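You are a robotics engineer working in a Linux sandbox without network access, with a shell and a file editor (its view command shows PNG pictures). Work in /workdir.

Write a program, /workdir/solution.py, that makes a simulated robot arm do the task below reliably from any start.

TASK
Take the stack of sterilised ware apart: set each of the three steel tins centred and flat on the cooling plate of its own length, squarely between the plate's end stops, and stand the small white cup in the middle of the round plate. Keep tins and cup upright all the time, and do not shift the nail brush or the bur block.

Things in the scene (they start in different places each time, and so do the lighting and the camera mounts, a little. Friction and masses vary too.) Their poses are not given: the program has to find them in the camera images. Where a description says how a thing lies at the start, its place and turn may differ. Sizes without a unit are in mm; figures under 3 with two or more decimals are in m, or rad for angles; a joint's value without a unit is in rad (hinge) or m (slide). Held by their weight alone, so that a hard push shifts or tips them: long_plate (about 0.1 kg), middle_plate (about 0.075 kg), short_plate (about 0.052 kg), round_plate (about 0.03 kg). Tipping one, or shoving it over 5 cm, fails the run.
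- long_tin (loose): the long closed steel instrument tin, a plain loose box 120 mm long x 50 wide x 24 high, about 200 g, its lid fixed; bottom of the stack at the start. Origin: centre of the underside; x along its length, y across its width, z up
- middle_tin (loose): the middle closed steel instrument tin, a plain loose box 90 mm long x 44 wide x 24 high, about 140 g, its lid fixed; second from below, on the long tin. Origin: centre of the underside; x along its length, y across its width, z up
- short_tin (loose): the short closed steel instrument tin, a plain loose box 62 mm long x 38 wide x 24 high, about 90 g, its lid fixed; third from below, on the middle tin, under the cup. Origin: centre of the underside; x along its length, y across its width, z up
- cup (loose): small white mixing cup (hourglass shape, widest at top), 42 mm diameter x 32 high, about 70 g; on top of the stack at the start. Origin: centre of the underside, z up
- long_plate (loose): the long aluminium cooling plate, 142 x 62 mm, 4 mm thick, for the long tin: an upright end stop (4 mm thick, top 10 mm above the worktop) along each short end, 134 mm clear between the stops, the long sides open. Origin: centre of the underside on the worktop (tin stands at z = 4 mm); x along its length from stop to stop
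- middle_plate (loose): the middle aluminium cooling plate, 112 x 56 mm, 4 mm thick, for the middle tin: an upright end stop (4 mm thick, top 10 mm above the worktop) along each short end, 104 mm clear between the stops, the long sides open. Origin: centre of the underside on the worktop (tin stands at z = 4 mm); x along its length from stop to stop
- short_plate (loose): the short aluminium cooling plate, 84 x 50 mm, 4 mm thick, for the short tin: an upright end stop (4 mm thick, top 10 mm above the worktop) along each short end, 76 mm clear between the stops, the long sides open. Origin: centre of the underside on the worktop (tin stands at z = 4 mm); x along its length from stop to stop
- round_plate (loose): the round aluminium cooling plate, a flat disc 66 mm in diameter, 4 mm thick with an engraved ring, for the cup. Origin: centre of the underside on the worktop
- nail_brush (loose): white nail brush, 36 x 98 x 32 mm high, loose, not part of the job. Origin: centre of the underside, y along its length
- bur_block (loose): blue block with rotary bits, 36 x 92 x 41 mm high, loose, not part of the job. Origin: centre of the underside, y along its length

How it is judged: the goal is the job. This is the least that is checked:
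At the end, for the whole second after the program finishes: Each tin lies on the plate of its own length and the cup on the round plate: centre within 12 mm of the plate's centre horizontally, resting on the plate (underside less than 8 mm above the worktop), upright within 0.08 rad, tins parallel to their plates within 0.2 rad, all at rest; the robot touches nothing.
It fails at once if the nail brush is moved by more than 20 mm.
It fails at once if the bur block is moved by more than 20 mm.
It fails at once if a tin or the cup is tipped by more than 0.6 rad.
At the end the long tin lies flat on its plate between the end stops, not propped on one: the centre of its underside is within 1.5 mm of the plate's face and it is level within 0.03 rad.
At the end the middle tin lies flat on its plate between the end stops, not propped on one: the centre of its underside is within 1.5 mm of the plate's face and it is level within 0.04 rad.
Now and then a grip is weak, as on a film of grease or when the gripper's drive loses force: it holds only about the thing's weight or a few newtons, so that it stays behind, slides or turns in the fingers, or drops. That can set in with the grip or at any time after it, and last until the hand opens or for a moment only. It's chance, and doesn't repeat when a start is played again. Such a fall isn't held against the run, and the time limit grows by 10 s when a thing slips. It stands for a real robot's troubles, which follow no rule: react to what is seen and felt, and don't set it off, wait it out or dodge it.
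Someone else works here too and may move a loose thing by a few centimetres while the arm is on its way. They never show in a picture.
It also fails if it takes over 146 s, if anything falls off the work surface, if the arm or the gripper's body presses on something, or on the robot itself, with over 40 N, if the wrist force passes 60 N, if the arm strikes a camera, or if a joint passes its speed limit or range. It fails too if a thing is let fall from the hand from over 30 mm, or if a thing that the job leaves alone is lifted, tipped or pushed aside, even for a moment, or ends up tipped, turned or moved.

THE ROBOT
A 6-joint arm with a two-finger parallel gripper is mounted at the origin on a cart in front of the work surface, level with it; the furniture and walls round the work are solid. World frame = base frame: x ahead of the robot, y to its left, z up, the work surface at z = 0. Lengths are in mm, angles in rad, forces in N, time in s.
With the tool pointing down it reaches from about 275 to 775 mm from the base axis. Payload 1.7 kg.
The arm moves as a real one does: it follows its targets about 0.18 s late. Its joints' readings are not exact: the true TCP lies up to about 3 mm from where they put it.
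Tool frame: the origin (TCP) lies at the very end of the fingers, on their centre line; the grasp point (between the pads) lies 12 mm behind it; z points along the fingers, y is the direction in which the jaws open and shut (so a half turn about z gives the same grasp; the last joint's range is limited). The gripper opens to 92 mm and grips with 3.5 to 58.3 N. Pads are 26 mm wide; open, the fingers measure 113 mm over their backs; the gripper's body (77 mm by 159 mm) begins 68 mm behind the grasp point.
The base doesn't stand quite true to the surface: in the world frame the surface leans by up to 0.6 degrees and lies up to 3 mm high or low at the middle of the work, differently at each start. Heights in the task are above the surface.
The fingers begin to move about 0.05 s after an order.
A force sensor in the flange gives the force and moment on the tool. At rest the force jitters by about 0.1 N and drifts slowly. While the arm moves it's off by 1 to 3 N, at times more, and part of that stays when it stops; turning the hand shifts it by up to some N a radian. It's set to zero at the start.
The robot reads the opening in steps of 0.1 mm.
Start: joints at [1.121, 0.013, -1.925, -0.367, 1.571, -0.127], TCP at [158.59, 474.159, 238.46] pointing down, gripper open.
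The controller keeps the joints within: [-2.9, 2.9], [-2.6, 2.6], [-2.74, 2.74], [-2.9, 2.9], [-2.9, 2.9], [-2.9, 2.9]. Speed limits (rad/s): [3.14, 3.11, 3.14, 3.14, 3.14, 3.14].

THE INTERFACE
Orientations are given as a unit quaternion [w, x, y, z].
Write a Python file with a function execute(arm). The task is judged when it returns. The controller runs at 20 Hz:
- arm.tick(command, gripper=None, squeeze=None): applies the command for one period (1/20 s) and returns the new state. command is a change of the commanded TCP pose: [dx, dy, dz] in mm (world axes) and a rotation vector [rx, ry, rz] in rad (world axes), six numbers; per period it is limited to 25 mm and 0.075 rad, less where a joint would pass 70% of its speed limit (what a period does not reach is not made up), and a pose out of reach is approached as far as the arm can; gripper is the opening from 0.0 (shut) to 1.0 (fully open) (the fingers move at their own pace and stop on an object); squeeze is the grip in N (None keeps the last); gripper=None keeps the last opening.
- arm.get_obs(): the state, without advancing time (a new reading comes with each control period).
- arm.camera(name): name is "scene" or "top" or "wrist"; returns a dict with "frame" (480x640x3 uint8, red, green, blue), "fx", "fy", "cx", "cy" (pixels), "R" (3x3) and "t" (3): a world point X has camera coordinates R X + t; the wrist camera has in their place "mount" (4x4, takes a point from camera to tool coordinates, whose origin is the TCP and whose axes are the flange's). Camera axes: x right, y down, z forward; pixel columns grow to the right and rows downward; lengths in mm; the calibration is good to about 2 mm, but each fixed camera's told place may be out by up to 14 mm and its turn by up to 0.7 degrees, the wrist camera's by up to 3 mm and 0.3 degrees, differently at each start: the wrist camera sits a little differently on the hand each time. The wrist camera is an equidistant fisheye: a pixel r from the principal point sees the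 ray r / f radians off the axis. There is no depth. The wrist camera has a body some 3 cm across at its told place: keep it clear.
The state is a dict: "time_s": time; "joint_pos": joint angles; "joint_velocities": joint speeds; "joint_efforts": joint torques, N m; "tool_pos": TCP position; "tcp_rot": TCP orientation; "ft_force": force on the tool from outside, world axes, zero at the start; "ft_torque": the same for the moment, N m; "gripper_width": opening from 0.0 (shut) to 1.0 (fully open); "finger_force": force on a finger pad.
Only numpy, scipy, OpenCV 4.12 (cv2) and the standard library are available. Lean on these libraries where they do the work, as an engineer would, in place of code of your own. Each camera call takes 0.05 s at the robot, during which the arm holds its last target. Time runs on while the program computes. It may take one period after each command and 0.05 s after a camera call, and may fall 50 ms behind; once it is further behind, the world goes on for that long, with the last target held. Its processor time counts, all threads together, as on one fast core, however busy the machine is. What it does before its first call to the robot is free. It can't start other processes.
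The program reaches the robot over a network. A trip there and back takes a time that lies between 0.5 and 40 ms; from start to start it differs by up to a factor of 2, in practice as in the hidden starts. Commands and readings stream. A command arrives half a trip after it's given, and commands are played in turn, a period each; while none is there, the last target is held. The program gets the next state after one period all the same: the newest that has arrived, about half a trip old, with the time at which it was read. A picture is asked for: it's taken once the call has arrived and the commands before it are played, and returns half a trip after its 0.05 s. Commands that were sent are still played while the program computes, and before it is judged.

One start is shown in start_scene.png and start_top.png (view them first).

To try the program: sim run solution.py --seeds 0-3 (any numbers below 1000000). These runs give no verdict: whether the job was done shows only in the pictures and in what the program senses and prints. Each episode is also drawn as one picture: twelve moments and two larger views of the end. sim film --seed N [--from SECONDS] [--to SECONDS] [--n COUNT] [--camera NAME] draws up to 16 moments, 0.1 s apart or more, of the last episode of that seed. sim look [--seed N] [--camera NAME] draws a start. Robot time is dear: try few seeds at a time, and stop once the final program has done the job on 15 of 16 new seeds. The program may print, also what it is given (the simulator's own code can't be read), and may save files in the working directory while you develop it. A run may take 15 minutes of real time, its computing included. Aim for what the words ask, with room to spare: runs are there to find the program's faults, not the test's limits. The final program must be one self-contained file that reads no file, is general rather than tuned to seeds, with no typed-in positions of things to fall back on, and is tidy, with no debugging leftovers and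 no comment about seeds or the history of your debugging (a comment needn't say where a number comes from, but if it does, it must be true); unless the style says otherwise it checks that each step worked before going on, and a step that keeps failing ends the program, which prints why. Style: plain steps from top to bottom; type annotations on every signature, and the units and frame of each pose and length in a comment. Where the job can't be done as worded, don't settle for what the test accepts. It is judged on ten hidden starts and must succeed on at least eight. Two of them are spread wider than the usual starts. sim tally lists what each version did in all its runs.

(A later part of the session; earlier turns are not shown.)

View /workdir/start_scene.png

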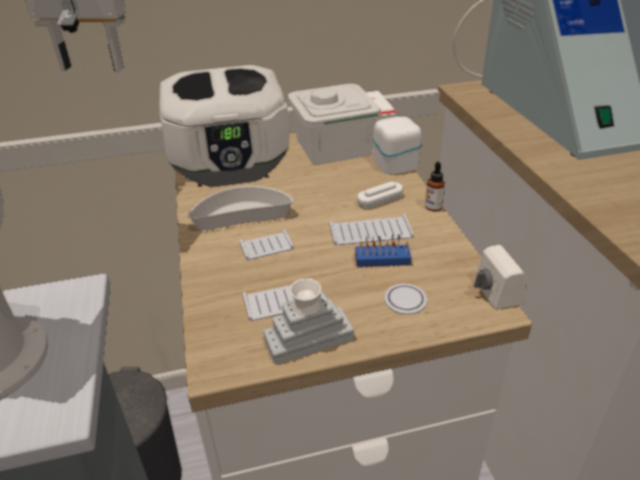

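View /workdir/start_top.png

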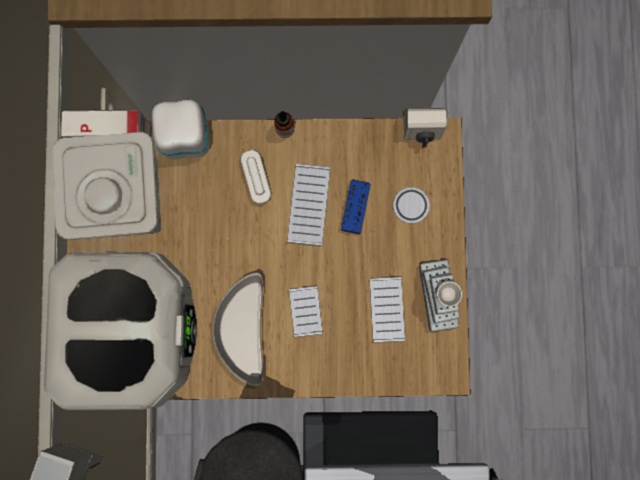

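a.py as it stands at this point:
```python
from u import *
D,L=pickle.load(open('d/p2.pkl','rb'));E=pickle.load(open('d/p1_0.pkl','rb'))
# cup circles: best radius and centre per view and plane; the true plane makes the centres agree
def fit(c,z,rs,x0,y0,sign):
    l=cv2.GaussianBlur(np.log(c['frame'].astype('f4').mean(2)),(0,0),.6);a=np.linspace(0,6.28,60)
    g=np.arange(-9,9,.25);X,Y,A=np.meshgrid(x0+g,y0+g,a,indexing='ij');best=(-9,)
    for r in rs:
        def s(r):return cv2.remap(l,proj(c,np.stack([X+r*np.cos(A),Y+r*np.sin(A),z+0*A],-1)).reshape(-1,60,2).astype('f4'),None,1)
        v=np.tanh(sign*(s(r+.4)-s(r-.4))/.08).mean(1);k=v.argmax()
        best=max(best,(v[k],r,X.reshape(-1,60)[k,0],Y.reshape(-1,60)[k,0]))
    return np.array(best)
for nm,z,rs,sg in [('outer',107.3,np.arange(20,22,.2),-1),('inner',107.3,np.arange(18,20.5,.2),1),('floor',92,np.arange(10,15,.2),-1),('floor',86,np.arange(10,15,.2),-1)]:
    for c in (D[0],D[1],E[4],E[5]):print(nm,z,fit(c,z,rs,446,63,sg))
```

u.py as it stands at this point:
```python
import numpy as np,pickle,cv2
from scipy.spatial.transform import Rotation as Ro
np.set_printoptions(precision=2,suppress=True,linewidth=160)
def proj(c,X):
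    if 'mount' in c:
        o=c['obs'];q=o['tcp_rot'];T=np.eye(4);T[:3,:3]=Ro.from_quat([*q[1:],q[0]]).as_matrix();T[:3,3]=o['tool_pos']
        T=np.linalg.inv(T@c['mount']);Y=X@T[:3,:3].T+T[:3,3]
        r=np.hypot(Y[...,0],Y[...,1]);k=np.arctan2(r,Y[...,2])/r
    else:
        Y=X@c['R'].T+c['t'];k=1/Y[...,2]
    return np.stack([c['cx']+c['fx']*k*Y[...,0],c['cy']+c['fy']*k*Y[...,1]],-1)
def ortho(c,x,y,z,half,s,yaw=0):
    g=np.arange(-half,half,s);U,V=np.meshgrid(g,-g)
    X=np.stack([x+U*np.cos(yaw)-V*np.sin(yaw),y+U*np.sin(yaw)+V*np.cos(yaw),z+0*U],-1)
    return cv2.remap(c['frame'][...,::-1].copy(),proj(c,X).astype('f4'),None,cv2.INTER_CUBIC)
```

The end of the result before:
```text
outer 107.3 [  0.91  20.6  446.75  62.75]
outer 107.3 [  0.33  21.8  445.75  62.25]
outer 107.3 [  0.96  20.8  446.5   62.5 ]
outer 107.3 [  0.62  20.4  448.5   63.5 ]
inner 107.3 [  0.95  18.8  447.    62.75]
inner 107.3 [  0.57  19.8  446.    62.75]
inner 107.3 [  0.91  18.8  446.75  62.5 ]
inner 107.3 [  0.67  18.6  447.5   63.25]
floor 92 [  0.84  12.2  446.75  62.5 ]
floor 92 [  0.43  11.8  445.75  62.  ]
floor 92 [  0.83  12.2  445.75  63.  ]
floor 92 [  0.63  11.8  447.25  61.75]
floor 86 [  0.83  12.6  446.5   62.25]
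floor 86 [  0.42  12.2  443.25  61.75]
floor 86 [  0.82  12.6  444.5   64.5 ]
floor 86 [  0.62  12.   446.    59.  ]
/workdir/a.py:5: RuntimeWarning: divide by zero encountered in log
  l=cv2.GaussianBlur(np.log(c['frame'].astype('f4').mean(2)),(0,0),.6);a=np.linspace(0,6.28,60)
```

```bash
cd /workdir; cat > solution.py <<'E'
"""Take the stack apart: set the cup and the three tins each on its own cooling plate.

The top camera gives a rough map, the wrist camera every pose that the hand acts on. Each thing is
looked at, gripped, checked in the hand, carried, set down by touch and looked at again.

Lengths are in mm, angles in rad, forces in N, times in s. A pose is a 4x4 matrix that takes a
thing's own coordinates to the world (base) frame, unless a comment names another frame. A thing's
origin is the centre of its underside, with x along its length. The hand frame is the tool frame
turned half a turn about x: origin at the TCP, z up, the jaws along y, the wrist camera towards +x.
"""
from __future__ import annotations

import itertools
from dataclasses import dataclass
from typing import Any

import cv2
import numpy as np
from scipy import ndimage
from scipy.optimize import least_squares
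from scipy.spatial.distance import cdist
from scipy.spatial.transform import Rotation

Array = np.ndarray


@dataclass(frozen=True)
class Shape:
    """A box or an upright disc; sizes in mm."""
    name: str
    length: float
    width: float
    height: float
    is_round: bool = False
    ribs: int = 0  # dark lines across a plate's face


CUP = Shape("cup", 42, 42, 32, is_round=True)
SHORT_TIN = Shape("short tin", 62, 38, 24)
MIDDLE_TIN = Shape("middle tin", 90, 44, 24)
LONG_TIN = Shape("long tin", 120, 50, 24)
STACK = (CUP, SHORT_TIN, MIDDLE_TIN, LONG_TIN)  # from the top down
PLATE_OF = {
    CUP: Shape("round plate", 66, 66, 4, is_round=True),
    SHORT_TIN: Shape("short plate", 84, 50, 10, ribs=4),
    MIDDLE_TIN: Shape("middle plate", 112, 56, 10, ribs=6),
    LONG_TIN: Shape("long plate", 142, 62, 10, ribs=8),
}
BRUSH = Shape("nail brush", 98, 36, 32)
BUR_BLOCK = Shape("bur block", 92, 36, 41)

# Markings, mm in each thing's own frame.
PLATE_FACE = 4.0     # height of a plate's face
RIB_PITCH = 15.0
RIB_INSET = 6.0      # from a rib's ends to the plate's sides
RING_RADIUS = 26.0   # the round plate's dark ring
HOLE_INSET = 8.0     # from a lid's ends to its two rows of three holes
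HOLE_PITCH = 0.28    # share of the lid's width
# The cup's circles: radius, height, and which side is brighter (+1 outer, -1 inner, 0 either).
CUP_CIRCLES = ((20.8, 32.0, 0), (19.0, 32.0, 1), (12.1, 17.0, -1))

# The workplace, mm in the world frame.
WORK_CENTRE = np.array([520.0, 110.0])
WORK_REACH = 240.0      # loose things are sought this far from the centre in x and y
MAP_REACH, MAP_STEP = 320.0, 2.0
OVERVIEW = (480.0, 110.0, 280.0)  # TCP from which the wrist camera sees the whole work area
LOOK_MAX_Y = 240.0      # keeps a stepped-back hand away from the tall appliances on the left
LOOK_MIN_X = 300.0      # keeps it within the arm's reach

# Handling.
PERIOD = 0.05           # s
JAW_SPAN = 92.0         # mm
JAW_MARGIN = 16.0       # mm of opening beyond a thing's width
TIP_HEIGHT = 7.0        # mm from a gripped thing's underside up to the fingertips
CLEARANCE = 17.0        # mm over whatever the hand or its load passes
GRIP_FORCE = 30.0       # N
TOUCH_FORCE = 3.5       # N that count as touch-down
KNOCK_FORCE = 10.0      # N that stop any other move
SLIP_LIMIT = 2.5        # mm that a thing may shift in the fingers
SEATED_OFFSET = 3.0     # mm from the plate's centre
SEATED_ANGLE = 0.05     # rad of turn or tilt against the plate
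ATTEMPTS = 6


class Setback(Exception):
    """A step did not work; the thing is looked for and tried again."""


class Failure(Exception):
    """The job cannot go on."""


# ---------------------------------------------------------------- geometry

def make_pose(position: Any, yaw: float = 0.0, pitch: float = 0.0, roll: float = 0.0) -> Array:
    pose = np.eye(4)
    pose[:3, :3] = Rotation.from_euler("ZYX", [yaw, pitch, roll]).as_matrix()
    pose[:3, 3] = position
    return pose


def transform(pose: Array, points: Array) -> Array:
    return points @ pose[:3, :3].T + pose[:3, 3]


def yaw_of(pose: Array) -> float:
    return float(np.arctan2(pose[1, 0], pose[0, 0]))


def pitch_of(pose: Array) -> float:
    return float(-np.arcsin(pose[2, 0]))


def turned_towards(pose: Array, yaw: float) -> Array:
    """The pose, or the same after a half turn, whichever is nearer to the given yaw."""
    return pose if np.cos(yaw_of(pose) - yaw) >= 0 else pose @ make_pose((0, 0, 0), np.pi)


def at_height(pose: Array, z: float) -> Array:
    raised = pose.copy()
    raised[2, 3] = z
    return raised


def flat_grid(centre: Any, z: float, reach: float, step: float) -> Array:
    """A square of level points round centre (x, y); columns run along x and rows along y."""
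    offsets = step * np.arange(-round(reach / step), round(reach / step) + 1)
    x, y = np.meshgrid(centre[0] + offsets, centre[1] + offsets)
    return np.stack([x, y, np.full_like(x, z)], axis=-1)


def outside_by(shape: Shape, local: Array) -> Array:
    """How far points in a thing's frame lie outside its footprint, mm; negative inside."""
    x, y = local[..., 0], local[..., 1]
    if shape.is_round:
        return np.hypot(x, y) - shape.width / 2
    return np.maximum(np.abs(x) - shape.length / 2, np.abs(y) - shape.width / 2)


# ---------------------------------------------------------------- pictures

class View:
    """One picture, the pose of its camera, and the parts of it that are known to be covered."""

    def __init__(self, shot: dict, camera: Array, fisheye: bool) -> None:
        self.camera = camera
        self.fisheye = fisheye
        self.focal = np.array([shot["fx"], shot["fy"]])   # pixels
        self.centre = np.array([shot["cx"], shot["cy"]])  # pixels
        red, green, blue = cv2.split(cv2.GaussianBlur(shot["frame"].astype(np.float32), (0, 0), 0.6) + 4)
        # Logarithms make a contrast the same in light and in shadow.
        self.light = np.log(red + green + blue)
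        self.warmth = np.log(red / blue)  # high on wood, low on metal
        self.visible = np.ones_like(self.light)

    def project(self, points: Array) -> Array:
        """World points to pixels."""
        local = transform(np.linalg.inv(self.camera), points)
        if self.fisheye:
            radius = np.hypot(local[..., :1], local[..., 1:2]) + 1e-9
            scale = np.arctan2(radius, local[..., 2:]) / radius
        else:
            scale = 1 / local[..., 2:]
        return self.centre + self.focal * scale * local[..., :2]

    def sample(self, image: Array, points: Array) -> Array:
        """The image's values at a 2-D array of world points; zero beyond the picture."""
        return cv2.remap(image, self.project(points).astype(np.float32), None, cv2.INTER_LINEAR)

    def slide_to(self, points: Array, z: Any) -> Array:
        """World points moved along their lines of sight to the height z."""
        eye = self.camera[:3, 3]
        return eye + (points - eye) * ((z - eye[2]) / (points[..., 2] - eye[2]))[..., None]

    def hide(self, pose: Array, corners: Any) -> None:
        """Mark the picture as covered by a convex body, given by its corners in the pose's frame."""
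        corners = np.array(list(corners), float)
        midpoints = ((corners[:, None] + corners) / 2).reshape(-1, 3)  # straight edges curve in a fisheye
        outline = cv2.convexHull(self.project(transform(pose, midpoints)).astype(np.int32))
        cv2.fillConvexPoly(self.visible, outline, 0.0)

    def hide_item(self, item: Shape, pose: Array) -> None:
        x, y = item.length / 2 + 1.5, item.width / 2 + 1.5
        if item.is_round:
            footprint = [(x * np.cos(a), y * np.sin(a)) for a in np.linspace(0, 2 * np.pi, 16)]
        else:
            footprint = list(itertools.product((-x, x), (-y, y)))
        self.hide(pose, [(*point, z) for point in footprint for z in (0, item.height)])

    def plan(self, grid: Array, step: float) -> tuple[Array, Array]:
        """Greyness (+1 metal, -1 wood) and dark markings (0..1) on a flat grid; 0 where covered."""
        seen = self.sample(self.visible, grid) > 0.99
        warmth, light = self.sample(self.warmth, grid), self.sample(self.light, grid)
        if not seen.any():
            return np.zeros_like(light), np.zeros_like(light)
        grey = np.clip((np.percentile(warmth[seen], 75) - warmth - 0.3) / 0.15, -1, 1)
        size = 2 * round(3 / step) + 1
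        marks = cv2.morphologyEx(light, cv2.MORPH_BLACKHAT, np.ones((size, size), np.uint8))
        return (grey * seen).astype(np.float32), np.clip(marks / 0.5, 0, 1) * seen


def off_marking(plate: Shape, local: Array) -> Array:
    """Distance, mm, from points in a plate's frame to the middle of its nearest rib or its ring."""
    if plate.is_round:
        return np.abs(np.hypot(local[..., 0], local[..., 1]) - RING_RADIUS)
    return np.abs(local[..., :1] - rib_positions(plate)).min(axis=-1)


def rib_positions(plate: Shape) -> Array:
    return RIB_PITCH * (np.arange(plate.ribs) - (plate.ribs - 1) / 2)


def match_shape(shape: Shape, grey: Array, marks: Array, grid: Array, step: float) -> tuple[Array, float]:
    """The pose on a flat grid at which a shape's outline and markings fit best, and its score."""
    reach = np.hypot(shape.length, shape.width) / 2 + 6
    patch = flat_grid((0, 0), 0, reach, step)
    border = len(patch) // 2
    features = np.pad(np.dstack([grey, marks]), ((border, border), (border, border), (0, 0)))
    best_score, best_pose = -np.inf, np.eye(4)
    for yaw in [0.0] if shape.is_round else np.arange(-np.pi / 2, np.pi / 2, 0.07):
        local = transform(make_pose((0, 0, 0), -yaw), patch)
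        outside = outside_by(shape, local)
        outline = np.where(outside < -5, 0.1, -np.sign(outside) * (outside < 5))
        marking = np.zeros_like(outline)
        if shape in PLATE_OF.values():
            face = outside < (-2 if shape.is_round else -RIB_INSET)
            marking = np.exp(-(off_marking(shape, local) / 1.8) ** 2) * face
            marking = (marking - marking[face].mean()) * face
            marking /= marking.clip(0).sum()
        template = np.dstack([outline / np.abs(outline).sum(), marking]).astype(np.float32)
        _, score, _, (column, row) = cv2.minMaxLoc(cv2.matchTemplate(features, template, cv2.TM_CCORR))
        if score > best_score:
            best_score, best_pose = score, make_pose(grid[row, column], yaw)
    return best_pose, best_score


# ---------------------------------------------------------------- plates

def plate_probes(plate: Shape, eye: Array) -> list[tuple[Array, Array]]:
    """Points and normals, in the plate's frame, on its ends, its sides and its markings.

    The outline is the upper or the lower edge, as seen from the eye (plate's frame).
    """
    if plate.is_round:
        angles = np.linspace(0, 2 * np.pi, 48, endpoint=False)
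        radial = np.column_stack([np.cos(angles), np.sin(angles), np.zeros_like(angles)])
        is_end = np.abs(radial[:, 0]) > 0.75
        groups = [(radial[part] * plate.width / 2, radial[part]) for part in (is_end, ~is_end)]
        marking = (radial * RING_RADIUS, radial)
    else:
        x, y = plate.length / 2, plate.width / 2
        ends = np.array([(s * x, v, 0) for s in (-1, 1) for v in np.linspace(5 - y, y - 5, 9)])
        sides = np.array([(u, s * y, 0) for s in (-1, 1) for u in np.arange(7 - x, x - 6, 3.5)])
        ribs = np.array([(u, v, 0) for u in rib_positions(plate) for v in np.linspace(10 - y, y - 10, 4)])
        groups = [(ends, np.sign(ends) * (1, 0, 0)), (sides, np.sign(sides) * (0, 1, 0))]
        marking = (ribs, np.tile((1.0, 0, 0), (len(ribs), 1)))
    for (points, normals), top in zip(groups, (plate.height, PLATE_FACE)):
        points[:, 2] = np.where(np.sum((eye - points) * normals, axis=1) > 0, 0, top)
    marking[0][:, 2] = PLATE_FACE
    return [*groups, marking]


def track_plate(view: View, plate: Shape, guess: Array) -> Array | None:
    """A plate's pose from its visible outline and markings, if it lies within about 5 mm of the guess."""
    pose = guess
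    for reach in (6.0, 3.0, 2.0):
        along = np.arange(-reach, reach + 0.01, 0.25)
        groups = plate_probes(plate, transform(np.linalg.inv(pose), view.camera[:3, 3]))
        rows, supported = [], True
        for (points, normals), is_marking in zip(groups, (False, False, True)):
            lines = transform(pose, points[:, None] + along[:, None] * normals[:, None])
            shift = (normals @ pose[:3, :3].T)[:, None]
            if is_marking:
                before, middle, after = (view.sample(view.light, lines + k * shift) for k in (-2.5, 0, 2.5))
                contrast = np.minimum(before, after) - middle
            else:
                contrast = view.sample(view.warmth, lines + 1.2 * shift) - view.sample(view.warmth, lines - 1.2 * shift)
            seen = view.sample(view.visible, lines)[:, np.abs(along) <= 2].min(axis=1) > 0.99
            contrast *= view.sample(view.visible, lines) > 0.99
            peak = contrast.max(axis=1, keepdims=True)
            weights = np.clip(contrast - 0.7 * peak, 1e-9, None)
            offsets = weights @ along / weights.sum(axis=1)
            found = seen & (peak[:, 0] > 0.22)
            if not is_marking:
                close = np.sum(found & (np.abs(offsets) < 1.2))
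                supported &= close >= max(3, 0.6 * seen.sum())
            measured = transform(pose, points + offsets[:, None] * normals)
            noise = np.full((len(points), 1), 0.15 if is_marking else 0.6)  # mm
            rows.append(np.hstack([points, normals, measured, noise])[found])
        points, normals, measured, noise = np.split(np.vstack(rows), (3, 6, 9), axis=1)

        def misfit(values: Array) -> Array:
            trial = make_pose(values[:3], values[3])
            local = transform(np.linalg.inv(trial), view.slide_to(measured, values[2] + points[:, 2]))
            errors = np.sum((local - points) * normals, axis=1) / noise[:, 0]
            return np.r_[errors, (values - (*guess[:3, 3], yaw_of(guess))) / (20, 20, 2, 0.5)]

        fitted = least_squares(misfit, [*pose[:3, 3], yaw_of(pose)], loss="soft_l1", x_scale=(1, 1, 1, 0.02)).x
        pose = make_pose(fitted[:3], fitted[3])
    return pose if supported else None


def find_plate(view: View, plate: Shape, guess: Array, reach: float = 65.0) -> Array | None:
    """A plate's pose, sought up to reach mm round the guess."""
    step = 1.5
    grid = flat_grid(guess[:2, 3], guess[2, 3] + PLATE_FACE, reach + plate.length / 2, step)
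    rough, _ = match_shape(plate, *view.plan(grid, step), grid, step)
    return track_plate(view, plate, at_height(rough, guess[2, 3]))


# ---------------------------------------------------------------- tins and cup

def hole_rows(view: View, centre: Array, z: float) -> list[Array]:
    """Rows of three evenly spaced dark holes near centre (x, y), as world points at the height z."""
    step = 0.5
    grid = flat_grid(centre, z, 125, step)
    light = view.sample(view.light, grid)
    ring = cv2.circle(np.zeros((15, 15), np.uint8), (7, 7), 7, 1)
    depth = (cv2.erode(light, ring) - light - 0.45) * (view.sample(view.visible, grid) > 0.99)
    labels, count = ndimage.label(depth > 0)
    if count < 3:
        return []
    cells = np.array(ndimage.center_of_mass(depth, labels, range(1, count + 1)))
    holes = grid[0, 0] + step * np.column_stack([cells[:, 1], cells[:, 0], np.zeros(count)])
    spans = np.triu(cdist(holes, holes))
    rows = []
    for first, last in np.argwhere((spans > 14) & (spans < 42)):
        gaps = np.linalg.norm(holes - (holes[first] + holes[last]) / 2, axis=1)
        if gaps.min() < 0.7:
            rows.append(holes[[first, gaps.argmin(), last]])
    return rows


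def fit_lid(view: View, tin: Shape, holes: Array, guess: Array) -> tuple[Array, float]:
    """A tin's pose, and the misfit, from its +x row of holes and, if given, its -x row (each -y to +y)."""
    model = np.array([(end * (tin.length / 2 - HOLE_INSET), k * HOLE_PITCH * tin.width, tin.height)
                      for end in (1, -1) for k in (-1, 0, 1)])[:len(holes)]
    pixels = view.project(holes)

    def misfit(values: Array) -> Array:
        errors = view.project(transform(make_pose(values[:3], *values[3:]), model)) - pixels
        return np.r_[errors.ravel() / 0.2, (values[4] - pitch_of(guess)) / 0.1, values[5] / 0.03]

    result = least_squares(misfit, [*guess[:3, 3], yaw_of(guess), pitch_of(guess), 0], method="lm")
    return make_pose(result.x[:3], *result.x[3:]), result.cost


def find_tin(view: View, tin: Shape, guess: Array, surface: float) -> Array | None:
    """The pose of a tin with a bare lid near the guess, at any turn and at any height in the stack."""
    z = guess[2, 3] + tin.height
    best_cost, best_pose = 30.0, None
    for front, back in itertools.combinations(hole_rows(view, guess[:2, 3], z), 2):
        axis = front[1] - back[1]
        span = np.linalg.norm(axis)
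        across = np.array([-axis[1], axis[0], 0]) / (span + 1e-9)
        front, back = (row if (row[2] - row[0]) @ across > 0 else row[::-1] for row in (front, back))
        scales = np.array([(row[2] - row[0]) @ across for row in (front, back)]) / (2 * HOLE_PITCH * tin.width)
        if np.abs(scales - span / (tin.length - 2 * HOLE_INSET)).max() > 0.15 or span < 20:
            continue
        start = make_pose((front[1] + back[1]) / 2 - (0, 0, tin.height), np.arctan2(axis[1], axis[0]))
        pose, cost = fit_lid(view, tin, np.vstack([front, back]), start)
        if cost < best_cost and -10 < pose[2, 3] - surface < 62:
            best_cost, best_pose = cost, pose
    return best_pose


def track_tin(view: View, tin: Shape, guess: Array) -> Array | None:
    """The pose of a tin in the fingers, from the row of holes at its +x end, which is always in view."""
    to_guess = np.linalg.inv(guess)
    best_gap, best_pose = 22.0, None
    for row in hole_rows(view, guess[:2, 3], guess[2, 3] + tin.height):
        local = transform(to_guess, row)
        if local[1, 0] > 0 and abs(local[1, 1]) < 8:
            pose, cost = fit_lid(view, tin, row[np.argsort(local[:, 1])], guess)
            gap = np.linalg.norm(pose[:3, 3] - guess[:3, 3])
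            if cost < 30 and gap < best_gap:
                best_gap, best_pose = gap, pose
    return best_pose


def match_cup(view: View, guess: Array, reach: float, step: float = 0.5) -> tuple[Array, float]:
    """The best place for the cup's circles within reach mm of the guess, at its height; score up to 1."""
    patch = flat_grid((0, 0), 0, CUP.width / 2 + 2, step)
    radius = np.hypot(patch[..., 0], patch[..., 1])
    angle = np.arctan2(patch[..., 1], patch[..., 0])
    border = len(patch) // 2
    centres = flat_grid(guess[:2, 3], guess[2, 3] + CUP.height, reach, step)
    grid = flat_grid(guess[:2, 3], guess[2, 3] + CUP.height, (len(centres) // 2 + border) * step, step)
    eye = view.camera[:3, 3]
    scores = np.zeros(centres.shape[:2], np.float32)
    for circle_radius, height, polarity in CUP_CIRCLES:
        # Each circle is sought in its own plane, so that its parallax counts.
        points = grid - (0, 0, CUP.height - height)
        light = cv2.GaussianBlur(view.sample(view.light, points), (0, 0), 0.8)
        slope_y, slope_x = np.gradient(light)
        direction = (slope_x + 1j * slope_y) / np.sqrt(slope_x ** 2 + slope_y ** 2 + 0.006 ** 2)
        band = np.exp(-((radius - circle_radius) / max(step, (eye[2] - guess[2, 3]) / 1500)) ** 2)
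        wanted = polarity * np.exp(1j * angle) if polarity else np.exp(2j * angle)
        seen = direction if polarity else direction ** 2
        wanted *= band / band.sum() / len(CUP_CIRCLES)
        scores += cv2.matchTemplate(np.dstack([seen.real, seen.imag]).astype(np.float32),
                                    np.dstack([wanted.real, wanted.imag]).astype(np.float32), cv2.TM_CCORR)
    _, score, _, (column, row) = cv2.minMaxLoc(scores)
    return make_pose((*centres[row, column, :2], guess[2, 3])), score


def find_cup(view: View, guess: Array, heights: Any, reach: float) -> Array | None:
    """The pose of the upright cup within reach mm of the guess, its underside at one of the heights."""
    pose, score = max((match_cup(view, at_height(guess, z), reach) for z in heights), key=lambda found: found[1])
    return pose if score > 0.3 else None


# ---------------------------------------------------------------- the robot

class Robot:
    """Smooth, guarded moves of the hand frame, the jaws and the cameras."""

    FLIP = np.diag([1.0, -1.0, -1.0, 1.0])  # between the tool frame and the hand frame

    def __init__(self, arm: Any) -> None:
        self.arm = arm
        self.state = arm.get_obs()
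        self.target = self.pose()              # the commanded pose of the hand
        self.camera_shift = 0.0                # mm along the hand's y, added to the camera's told place
        self.grip_width: float | None = None   # mm, while a thing is held

    def pose(self) -> Array:
        w, x, y, z = self.state["tcp_rot"]
        tool = make_pose(self.state["tool_pos"])
        tool[:3, :3] = Rotation.from_quat([x, y, z, w]).as_matrix()
        return tool @ self.FLIP

    def width(self) -> float:
        return self.state["gripper_width"] * JAW_SPAN

    def force(self) -> Array:
        return np.array(self.state["ft_force"])

    def step(self, target: Array) -> None:
        """Command the hand to a nearby pose for one period."""
        turn = Rotation.from_matrix(target[:3, :3] @ self.target[:3, :3].T).as_rotvec()
        self.state = self.arm.tick(np.r_[target[:3, 3] - self.target[:3, 3], turn])
        self.target = target
        if self.grip_width is not None and self.width() < self.grip_width - 6:
            self.grip_width = None
            raise Setback("it slipped out of the fingers")

    def settle(self) -> None:
        """Wait until the hand has come to rest."""
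        for count in range(20):
            before = self.pose()
            self.step(self.target)
            change = self.pose() - before
            if count >= 2 and np.abs(change[:3, 3]).max() < 0.2 and np.abs(change[:3, :3]).max() < 0.001:
                return

    def follow(self, path: Array, goal: Array, speed: float) -> None:
        """Move along a line of world points to the goal pose, at up to speed mm/s; stop at a knock."""
        start, calm = self.target, self.force()
        turn = Rotation.from_matrix(goal[:3, :3] @ start[:3, :3].T).as_rotvec()
        travelled = np.r_[0, np.cumsum(np.linalg.norm(np.diff(path, axis=0), axis=1) + 1e-9)]
        duration = max(1.57 * travelled[-1] / speed, np.sqrt(travelled[-1] / 200), 1.3 * np.linalg.norm(turn), 0.2)
        for share in (1 - np.cos(np.linspace(0, np.pi, int(duration / PERIOD) + 2)[1:])) / 2:
            pose = make_pose([np.interp(share * travelled[-1], travelled, axis) for axis in path.T])
            pose[:3, :3] = Rotation.from_rotvec(share * turn).as_matrix() @ start[:3, :3]
            self.step(pose)
            if np.linalg.norm(self.force() - calm) > KNOCK_FORCE:
                self.step(make_pose((0, 0, 2)) @ self.pose())
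                raise Setback("the hand met something")
            calm += 0.1 * (self.force() - calm)
        self.settle()

    def move(self, goal: Array, speed: float = 350.0) -> None:
        self.follow(np.array([self.target[:3, 3], goal[:3, 3]]), goal, speed)

    def rise(self, z: float) -> None:
        if z > self.target[2, 3] + 1:
            self.move(at_height(self.target, z), 200)

    def lower_until_touch(self, z: float, speed: float) -> bool:
        """Go straight down towards the world height z at speed mm/s; stop and return True on touch."""
        calm = self.force()[2]
        for count in itertools.count(1):
            push = self.force()[2] - calm
            if push > TOUCH_FORCE:
                self.step(at_height(self.target, self.pose()[2, 3] - 0.3))
                return True
            if self.target[2, 3] <= z:
                return False
            calm += 0.1 * push
            self.step(at_height(self.target, max(z, self.target[2, 3] - speed * PERIOD * min(1, count / 4))))

    def order_jaws(self, opening: float) -> None:
        """Start the jaws towards an opening in mm."""
        self.grip_width = None
        self.state = self.arm.tick(np.zeros(6), gripper=opening / JAW_SPAN, squeeze=GRIP_FORCE)

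    def set_jaws(self, opening: float) -> None:
        """Move the jaws towards an opening in mm and wait until they stop."""
        self.order_jaws(opening)
        for count in range(30):
            before = self.width()
            self.step(self.target)
            if count >= 4 and abs(self.width() - before) < 0.15:
                return

    def top_view(self) -> View:
        shot = self.arm.camera("top")
        to_camera = make_pose(shot["t"])
        to_camera[:3, :3] = shot["R"]
        return View(shot, np.linalg.inv(to_camera), fisheye=False)

    def wrist_view(self) -> View:
        shot = self.arm.camera("wrist")
        self.state = self.arm.get_obs()
        hand = self.pose()
        view = View(shot, hand @ make_pose((0, self.camera_shift, 0)) @ self.FLIP @ shot["mount"], fisheye=True)
        inner = self.width() / 2 - 1
        for side in (-1, 1):  # the fingers, as wedges in the hand frame
            view.hide(hand, [(x * depth, side * y, z) for z, depth, thickness in ((-2, 15, 13), (64, 19, 24))
                             for x in (-1, 1) for y in (inner, inner + thickness)])
        view.visible[410:] = 0  # the gripper's body fills the lowest rows
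        return view

    def align_camera(self) -> None:
        """Correct the wrist camera's sideways error by the dark seam between the shut pads."""
        view = self.wrist_view()
        across, up = np.meshgrid(np.arange(-9, 9.01, 0.2), np.arange(12.0, 30.0))  # mm, hand frame
        seam = transform(self.pose(), np.dstack([np.full_like(up, 11), across, up]))
        light = view.sample(view.light, seam).mean(axis=0)
        darkness = np.clip((light.max() + light.min()) / 2 - light, 0, None)
        self.camera_shift -= float(np.average(across[0], weights=darkness + 1e-9))


# ---------------------------------------------------------------- the scene

@dataclass
class Scene:
    """What is known of the worktop."""
    poses: dict[Shape, Array]  # the last known pose of each loose thing
    surface: float             # world height of the worktop, mm
    grid: Array                # world points of the map's cells
    clutter: Array             # per cell: True on fixed clutter and beyond the worktop

    def clear_height(self, item: Shape) -> float:
        """World height, mm, that safely passes over every loose thing but the item."""
        return CLEARANCE + max(pose[2, 3] + shape.height for shape, pose in self.poses.items() if shape != item)

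    def risk(self, item: Shape) -> Array:
        """Per cell: how bad it would be for the item to come down there."""
        risk = 4.0 * self.clutter
        for shape, pose in self.poses.items():
            if shape not in (item, PLATE_OF[item]):
                weight = 0.3 if shape in PLATE_OF.values() else 1.0 if shape in STACK else 2.0
                inside = outside_by(shape, transform(np.linalg.inv(pose), self.grid)) < 2
                risk = np.maximum(risk, weight * inside)
        return risk

    def read(self, cells: Array, points: Array) -> Array:
        """A per-cell map's values at world points."""
        index = (points[..., 1::-1] - self.grid[0, 0, 1::-1]) / MAP_STEP
        return ndimage.map_coordinates(cells, np.moveaxis(index, -1, 0), order=1, mode="nearest")


def map_from_above(view: View) -> Scene:
    """Rough poses of all loose things, with the top camera's calibration error still in them."""
    grid = flat_grid(WORK_CENTRE, PLATE_FACE, MAP_REACH, MAP_STEP)
    grey, marks = view.plan(grid, MAP_STEP)
    blue = view.sample(view.warmth, grid) < -0.6
    clutter = grey > 0
    grey[np.abs(grid[..., :2] - WORK_CENTRE).max(axis=-1) > WORK_REACH + 20] = 0
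    poses = {}

    def claim(shape: Shape, image: Array, margin: float) -> None:
        """Find the shape, then take it out of the maps."""
        pose, score = match_shape(shape, image.astype(np.float32), marks, grid, MAP_STEP)
        if score < 0.35:
            raise Failure(f"the top camera does not show the {shape.name}")
        poses[shape] = at_height(pose, 0)
        taken = outside_by(shape, transform(np.linalg.inv(pose), grid)) < margin
        grey[taken], marks[taken], clutter[taken] = -1, 0, False

    claim(BUR_BLOCK, np.where(blue, 1, -1), 6)
    for item in reversed(STACK):
        claim(PLATE_OF[item], grey, 4)
    cup, _ = match_cup(view, make_pose((*WORK_CENTRE, 3 * LONG_TIN.height)), WORK_REACH - 20, step=1.0)
    near_cup = np.linalg.norm(grid[..., :2] - cup[:2, 3], axis=-1) < 100
    claim(LONG_TIN, grey * near_cup, 14)
    for level, item in enumerate(reversed(STACK)):
        poses[item] = make_pose((*cup[:2, 3], level * LONG_TIN.height), yaw_of(poses[LONG_TIN]))
    claim(BRUSH, grey, 6)
    return Scene(poses, 0.0, grid, ndimage.binary_opening(clutter, iterations=2))


def survey(robot: Robot) -> Scene:
    """Map the worktop with the top camera and tie the map to the hand by the plates."""
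    scene = map_from_above(robot.top_view())
    robot.order_jaws(0)
    robot.move(make_pose(OVERVIEW))
    robot.align_camera()
    view = robot.wrist_view()
    seen = {plate: find_plate(view, plate, scene.poses[plate], reach=45) for plate in PLATE_OF.values()}
    seen = {plate: pose for plate, pose in seen.items() if pose is not None}
    if not seen:
        raise Failure("the wrist camera does not show the plates")
    shift = np.median([pose[:3, 3] - scene.poses[plate][:3, 3] for plate, pose in seen.items()], axis=0)
    poses = {shape: make_pose(shift) @ pose for shape, pose in scene.poses.items()} | seen
    return Scene(poses, float(shift[2]), scene.grid + shift, scene.clutter)


def plan_route(scene: Scene, item: Shape, start: Array, goal: Array) -> Array:
    """A curve between two world points that passes over as little as it can, should the item drop."""
    footprint = (int((item.width + 20) / MAP_STEP), int((item.length + 20) / MAP_STEP))
    risk = ndimage.uniform_filter(ndimage.maximum_filter(scene.risk(item), footprint), 8)
    bends = flat_grid((0, 0), 0, 160, 40).reshape(-1, 3)
    t = np.linspace(0, 1, 40)[:, None]
    curves = (start + t * (goal - start) + 3 * t * (1 - t) ** 2 * bends[:, None, None]
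              + 3 * t ** 2 * (1 - t) * bends[None, :, None]).reshape(-1, len(t), 3)
    steps = np.diff(curves, axis=1)
    lengths = np.linalg.norm(steps, axis=2)
    bending = np.linalg.norm(np.diff(steps / (lengths[..., None] + 1e-9), axis=1), axis=2)  # rad per step
    cost = np.sum(lengths * (1 + 2 * scene.read(risk, curves[:, 1:])), axis=1) + 400 * np.sum(bending ** 2, axis=1)
    return curves[cost.argmin()]


def plan_grip(scene: Scene, item: Shape, pose: Array) -> Array:
    """The hand's pose for gripping an item at the given pose, with the most room for the fingers."""
    if item.is_round:
        options = [(make_pose(pose[:3, 3], yaw), abs(yaw)) for yaw in np.linspace(-1.5, 1.5, 13)]
    else:
        # Near the tall appliances on the left, the camera's side of the hand is turned away from them.
        pose = turned_towards(pose, -0.7 * np.clip(pose[1, 3] / LOOK_MAX_Y, 0, 1))
        pitch = pitch_of(pose) if abs(pitch_of(pose)) > SEATED_ANGLE else 0.0
        level = make_pose(pose[:3, 3], yaw_of(pose), pitch)
        options = [(level @ make_pose((share * item.length, 0, 0)), 40 * abs(share)) for share in (0, -0.2, 0.2)]
    if pose[2, 3] < scene.surface + LONG_TIN.height / 2:
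        risk = scene.risk(item)
        fingers = np.array([(x, side * (item.width / 2 + out), 0)
                            for x in (-14, 0, 14) for side in (-1, 1) for out in (6, 13, 20)])
        options = [(hand, cost + 20 * scene.read(risk.clip(0.3) - 0.3, transform(hand, fingers)).mean())
                   for hand, cost in options]
    return min(options, key=lambda option: option[1])[0] @ make_pose((0, 0, TIP_HEIGHT))


# ---------------------------------------------------------------- steps

def look_at(robot: Robot, scene: Scene, item: Shape, place: Array, height: float, aside: float = 0.0) -> View:
    """Bring the wrist camera over a place (x, y), the TCP at least at the world height given."""
    clear = scene.clear_height(item) + TIP_HEIGHT
    goal = make_pose((max(place[0] - 70, LOOK_MIN_X), min(place[1] + aside, LOOK_MAX_Y), max(height, clear)))
    robot.move(goal)
    return robot.wrist_view()


def locate_item(robot: Robot, scene: Scene, item: Shape) -> View:
    """Find the item from above, first where it was last known and then more widely."""
    last = scene.poses[item]
    top = last[2, 3] + item.height
    robot.rise(max(scene.clear_height(item), top + CLEARANCE))
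    robot.order_jaws(JAW_SPAN)
    heights = [scene.surface + level for level in (0, PLATE_FACE, 24, 28, 48, 72)]
    for lift, aside, reach in ((60, 0, 50), (110, -40, 100), (150, 50, 150)):
        view = look_at(robot, scene, item, last[:2, 3], top + lift, aside)
        pose = find_cup(view, last, heights, reach) if item.is_round else find_tin(view, item, last, scene.surface)
        if pose is not None:
            scene.poses[item] = pose
            return view
    raise Failure(f"the {item.name} is not to be seen standing upright")


def is_seated(view: View, scene: Scene, item: Shape) -> bool:
    """Whether the item, just located in this view, stands centred, square and flat on its plate."""
    plate, pose = PLATE_OF[item], scene.poses[item]
    if np.linalg.norm(pose[:3, 3] - scene.poses[plate][:3, 3]) > 60 or pose[2, 3] > scene.surface + 18:
        return False
    view.hide_item(item, pose)
    guesses = (scene.poses[plate], make_pose((*pose[:2, 3], scene.poses[plate][2, 3]), yaw_of(pose)))
    seat = next((seat for guess in guesses if (seat := track_plate(view, plate, guess)) is not None), None)
    if seat is None:
        return False
    scene.poses[plate] = seat
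    relative = turned_towards(np.linalg.inv(seat) @ pose, 0)
    offset = np.linalg.norm(relative[:2, 3])
    angle = 0.0 if item.is_round else max(abs(yaw_of(relative)), abs(pitch_of(relative)))
    print(f"{item.name}: {offset:.1f} mm and {angle:.3f} rad from its seat")
    return offset < SEATED_OFFSET and angle < SEATED_ANGLE


def see_in_hand(robot: Robot, view: View, item: Shape, expected: Array) -> Array | None:
    """The held item's pose in the hand frame, sought near the expected one (hand frame)."""
    guess = robot.pose() @ expected
    pose = find_cup(view, guess, [guess[2, 3]], 12) if item.is_round else track_tin(view, item, guess)
    if pose is None:
        return None
    return np.linalg.inv(robot.pose()) @ (make_pose(pose[:3, 3], yaw_of(guess)) if item.is_round else pose)


def has_slipped(before: Array, after: Array | None) -> bool:
    return after is None or np.linalg.norm(after[:3, 3] - before[:3, 3]) > SLIP_LIMIT


def grip(robot: Robot, scene: Scene, item: Shape) -> Array:
    """Close the fingers on the located item; returns its pose in the hand frame."""
    located = scene.poses[item]
    hover = max(located[2, 3] + item.height + CLEARANCE, scene.clear_height(item))
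    robot.move(at_height(plan_grip(scene, item, located), hover))
    view = robot.wrist_view()
    pose = find_cup(view, located, [located[2, 3]], 12) if item.is_round else find_tin(view, item, located, scene.surface)
    if pose is None or np.linalg.norm(pose[:2, 3] - located[:2, 3]) > 4:
        raise Setback("it is not where it was seen")

    robot.order_jaws(item.width + JAW_MARGIN)
    robot.settle()
    hand = plan_grip(scene, item, located)
    robot.move(hand, 90)
    robot.set_jaws(0)
    if abs(robot.width() - item.width) > 5:
        raise Setback(f"the fingers closed to {robot.width():.1f} mm")
    robot.grip_width = robot.width()

    # The jaws have centred the item and turned it square to them.
    along, _, up = transform(np.linalg.inv(robot.pose()), located[:3, 3])
    expected = make_pose((along, 0, up))
    held = see_in_hand(robot, robot.wrist_view(), item, expected)
    if held is None:
        raise Setback("it is not seen between the fingers")
    return held


def lift(robot: Robot, scene: Scene, item: Shape, held: Array) -> None:
    """Raise the item to its carrying height and check that it has come along."""
    robot.move(make_pose((*robot.target[:2, 3], scene.clear_height(item) - held[2, 3]), yaw_of(robot.target)), 150)
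    if has_slipped(held, see_in_hand(robot, robot.wrist_view(), item, held)):
        raise Setback("it slid in the fingers")


def over_plate(robot: Robot, scene: Scene, item: Shape, held: Array) -> Array:
    """The hand's pose, at its present height, that has the held item (hand frame) over its seat."""
    seat = scene.poses[PLATE_OF[item]]
    if item.is_round:
        seat = plan_grip(scene, item, seat)
    else:
        seat = turned_towards(seat, 0)
    return at_height(seat @ make_pose(-held[:3, 3]), robot.target[2, 3])


def carry(robot: Robot, scene: Scene, item: Shape, held: Array) -> Array:
    """Bring the item over its plate, as that lies now; returns the item's pose in the hand frame."""
    plate = PLATE_OF[item]
    goal = over_plate(robot, scene, item, held)
    robot.follow(plan_route(scene, item, robot.target[:3, 3], goal[:3, 3]), goal, 260)
    for aside in (0, -40, 40, None):
        view = robot.wrist_view()
        now = see_in_hand(robot, view, item, held)
        if now is not None and has_slipped(held, now):
            print(f"{item.name}: it has slid in the fingers")
            held = held if item.is_round else now
        view.hide_item(item, robot.pose() @ held)
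        seat = track_plate(view, plate, scene.poses[plate])
        if seat is not None:
            scene.poses[plate] = seat
            robot.move(over_plate(robot, scene, item, held))
            return held
        if aside is None:
            break
        print(f"{plate.name}: it is not where it was seen")
        view = look_at(robot, scene, item, scene.poses[plate][:2, 3] - (20, 0), robot.target[2, 3], aside)
        view.hide_item(item, robot.pose() @ held)
        seat = find_plate(view, plate, scene.poses[plate])
        if seat is not None:
            scene.poses[plate] = seat
            robot.move(over_plate(robot, scene, item, held), 260)
    raise Failure(f"the {plate.name} is not to be found")


def set_down(robot: Robot, scene: Scene, item: Shape, touch: float) -> None:
    """Lower the held item until it rests, which is due at the TCP height touch, and let go."""
    if robot.lower_until_touch(touch + 6, 45):
        robot.step(at_height(robot.target, robot.target[2, 3] + 2))
    robot.settle()
    if not robot.lower_until_touch(touch - 9, 10):
        print(f"{item.name}: no touch-down was felt")
    robot.settle()
    robot.set_jaws(item.width + JAW_MARGIN - 4)


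def transfer(robot: Robot, scene: Scene, item: Shape) -> None:
    """Move the located item to its plate, keeping track of where it is if that goes wrong."""
    try:
        held = grip(robot, scene, item)
    except Setback:
        robot.set_jaws(max(robot.width(), item.width + JAW_MARGIN))
        raise
    gripped_at = robot.target[2, 3]
    try:
        lift(robot, scene, item, held)
    except Setback:
        if robot.grip_width is not None:
            set_down(robot, scene, item, gripped_at)
        raise
    try:
        held = carry(robot, scene, item, held)
        rest = scene.poses[PLATE_OF[item]][2, 3] + PLATE_FACE
        set_down(robot, scene, item, rest - held[2, 3])
    except Setback:
        if robot.grip_width is not None:
            set_down(robot, scene, item, scene.surface - held[2, 3])
        raise
    finally:
        scene.poses[item] = at_height(robot.pose() @ held, scene.surface + PLATE_FACE)


def put_on_plate(robot: Robot, scene: Scene, item: Shape) -> None:
    """Handle the item until it is seen to be seated on its plate."""
    reason = ""
    for attempt in range(ATTEMPTS + 1):
        try:
            if is_seated(locate_item(robot, scene, item), scene, item):
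                return
            if attempt < ATTEMPTS:
                reason = "it does not sit squarely"
                transfer(robot, scene, item)
        except Setback as setback:
            reason = str(setback)
            print(f"{item.name}: {reason}")
    raise Failure(f"the {item.name} could not be set on its plate: {reason}")


def execute(arm: Any) -> None:
    cv2.setNumThreads(1)
    robot = Robot(arm)
    try:
        scene = survey(robot)
        for item in STACK:
            put_on_plate(robot, scene, item)
        # Someone may have moved a thing since it was set down.
        for item in reversed(STACK[:-1]):
            put_on_plate(robot, scene, item)
        print("All four things are on their plates.")
    except (Failure, Setback) as failure:
        print(f"Stopped: {failure}.")
E
cat > ttop.py <<'E'
from u import *
import solution as S,glob,time,sys
cv2.setNumThreads(1)
c=pickle.load(open('d/p0.pkl','rb'))['top'];T=S.make_pose(c['t']);T[:3,:3]=c['R']
ms=S.match_shape;mc=S.match_cup;log=[]
def w(f):
    def g(*a,**k):r=f(*a,**k);log.append(r[1]);return r
    return g
S.match_shape=w(ms);S.match_cup=w(mc)
O=[];P=[]
for f in sorted(glob.glob('tops/*.png'))[int(sys.argv[1]):int(sys.argv[1])+48]:
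    I=cv2.imread(f);v=S.View({**c,'frame':I[...,::-1].copy()},np.linalg.inv(T),False);log.clear();t=time.time()
    try:
        s=S.map_from_above(v)
        for k,(sh,p) in enumerate(s.poses.items()):
            if sh in (S.SHORT_TIN,S.MIDDLE_TIN):continue
            x,y=sh.length/2,sh.width/2
            cv2.polylines(I,[v.project(S.transform(p,np.array([(x,y,sh.height),(-x,y,sh.height),(-x,-y,sh.height),(x,-y,sh.height)]))).astype('i4')],True,[(0,255,255),(0,0,255),(0,255,0),(255,0,0),(255,0,255),(255,255,0),0,0,(0,0,0),(0,128,255)][k],2)
        P.append([s.poses[k][:2,3] for k in [S.CUP,*S.PLATE_OF.values()]])
    except S.Failure as e:print(e)
    print(f,np.array(log),round(time.time()-t,1));O.append(I)
P=np.array(P);print(P.min(0),P.max(0))
cv2.imwrite('m.png',np.vstack([np.hstack([cv2.resize(i[70:420,130:510],None,fx=.66,fy=.66,interpolation=cv2.INTER_AREA) for i in O[r*8:r*8+8]]) for r in range(6)]))
E
OMP_NUM_THREADS=1 python3 ttop.py 0
```

View /workdir/m.png

```text
tops/100.png [0.63 1.33 1.43 1.36 1.72 0.64 0.74 0.79] 3.2
tops/101.png [0.78 1.37 1.36 1.34 1.56 0.64 0.89 0.78] 3.3
tops/102.png [0.75 1.36 1.33 1.42 1.69 0.66 0.7  0.76] 3.3
tops/103.png [0.8  1.34 1.46 1.39 1.6  0.63 0.82 0.78] 3.2
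tops/104.png [0.83 1.28 1.35 1.36 1.64 0.7  0.72 0.76] 3.2
tops/105.png [0.83 1.41 1.34 1.38 1.71 0.55 0.8  0.8 ] 3.3
tops/106.png [0.78 1.46 1.47 1.44 1.8  0.69 0.76 0.73] 3.3
tops/107.png [0.86 1.41 1.23 1.42 1.61 0.73 0.84 0.78] 3.2
tops/108.png [0.82 1.43 1.4  1.42 1.68 0.68 0.7  0.79] 3.2
tops/109.png [0.88 1.33 1.48 1.43 1.75 0.76 0.63 0.8 ] 3.4
tops/110.png [0.79 1.52 1.45 1.4  1.77 0.54 0.8  0.74] 3.3
tops/111.png [0.81 1.29 1.34 1.38 1.65 0.57 0.61 0.75] 3.2
tops/112.png [0.83 1.5  1.37 1.37 1.75 0.64 0.82 0.75] 3.2
tops/113.png [0.74 1.25 1.3  1.15 1.61 0.62 0.77 0.77] 3.3
tops/114.png [0.81 1.26 1.27 1.35 1.59 0.61 0.74 0.76] 3.3
tops/115.png [0.84 1.37 1.33 1.44 1.69 0.67 0.7  0.78] 3.2
tops/116.png [0.68 1.3  1.29 1.31 1.51 0.69 0.72 0.76] 3.2
tops/117.png [0.75 1.42 1.35 1.38 1.77 0.56 0.8  0.78] 3.2
tops/118.png [0.79 1.34 1.48 1.44 1.68 0.57 0.82 0.81] 3.1
tops/119.png [0.83 1.38 1.43 1.37 1.75 0.67 0.79 0.44] 3.3
tops/120.png [0.8  1.33 1.44 1.32 1.55 0.67 0.8  0.8 ] 3.1
tops/121.png [0.62 1.36 1.39 1.4  1.65 0.55 0.72 0.73] 3.1
tops/122.png [0.55 1.42 1.34 1.16 1.67 0.67 0.8  0.79] 3.3
the top camera does not show the long tin
tops/123.png [0.83 1.41 1.33 1.39 1.79 0.53 0.19] 2.7
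tops/124.png [0.8  1.46 1.44 1.32 1.67 0.65 0.65 0.78] 3.1
tops/125.png [0.59 1.31 1.27 1.34 1.72 0.67 0.73 0.78] 3.1
tops/126.png [0.83 1.34 1.37 1.35 1.77 0.69 0.73 0.78] 3.2
tops/127.png [0.81 1.42 1.33 1.33 1.67 0.63 0.61 0.78] 3.2
tops/128.png [0.83 1.39 1.37 1.36 1.79 0.61 0.73 0.78] 3.2
tops/129.png [0.86 1.42 1.45 1.47 1.76 0.65 0.61 0.77] 3.1
tops/130.png [0.85 1.37 1.31 1.44 1.67 0.61 0.62 0.77] 3.1
tops/131.png [0.77 1.4  1.42 1.44 1.68 0.67 0.74 0.76] 3.2
tops/132.png [0.79 1.44 1.36 1.43 1.77 0.57 0.68 0.75] 3.2
tops/133.png [0.64 1.33 1.36 1.42 1.59 0.55 0.74 0.76] 3.4
tops/134.png [0.75 1.45 1.42 1.36 1.72 0.63 0.67 0.79] 3.2
tops/135.png [0.62 1.42 1.4  1.44 1.65 0.57 0.7  0.78] 3.2
tops/136.png [0.75 1.39 1.35 1.32 1.68 0.59 0.81 0.78] 3.3
tops/137.png [0.85 1.42 1.37 1.44 1.71 0.69 0.65 0.77] 3.3
tops/138.png [0.62 1.39 1.16 1.36 1.71 0.64 0.79 0.76] 3.2
tops/139.png [0.77 1.38 1.5  1.34 1.81 0.59 0.73 0.77] 2.9
tops/140.png [0.86 1.32 1.41 1.37 1.65 0.52 0.66 0.78] 3.0
tops/141.png [0.75 1.34 1.5  1.44 1.79 0.56 0.47 0.74] 3.0
tops/142.png [0.75 1.44 1.42 1.32 1.65 0.73 0.79 0.81] 2.8
tops/143.png [0.69 1.32 1.37 1.38 1.62 0.55 0.76 0.77] 2.8
tops/144.png [0.67 1.35 1.38 1.26 1.62 0.6  0.73 0.78] 2.8
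tops/145.png [0.8  1.47 1.47 1.43 1.81 0.62 0.72 0.79] 3.0
tops/146.png [0.64 1.44 1.3  1.39 1.66 0.6  0.72 0.74] 3.2
tops/147.png [0.82 1.5  1.37 1.46 1.74 0.67 0.8  0.79] 3.2
[[332. -70.]
 [426. -68.]
 [410. -96.]
 [394. -82.]
 [408. -76.]] [[700. 308.]
 [692. 344.]
 [722. 356.]
 [722. 352.]
 [696. 288.]]
```

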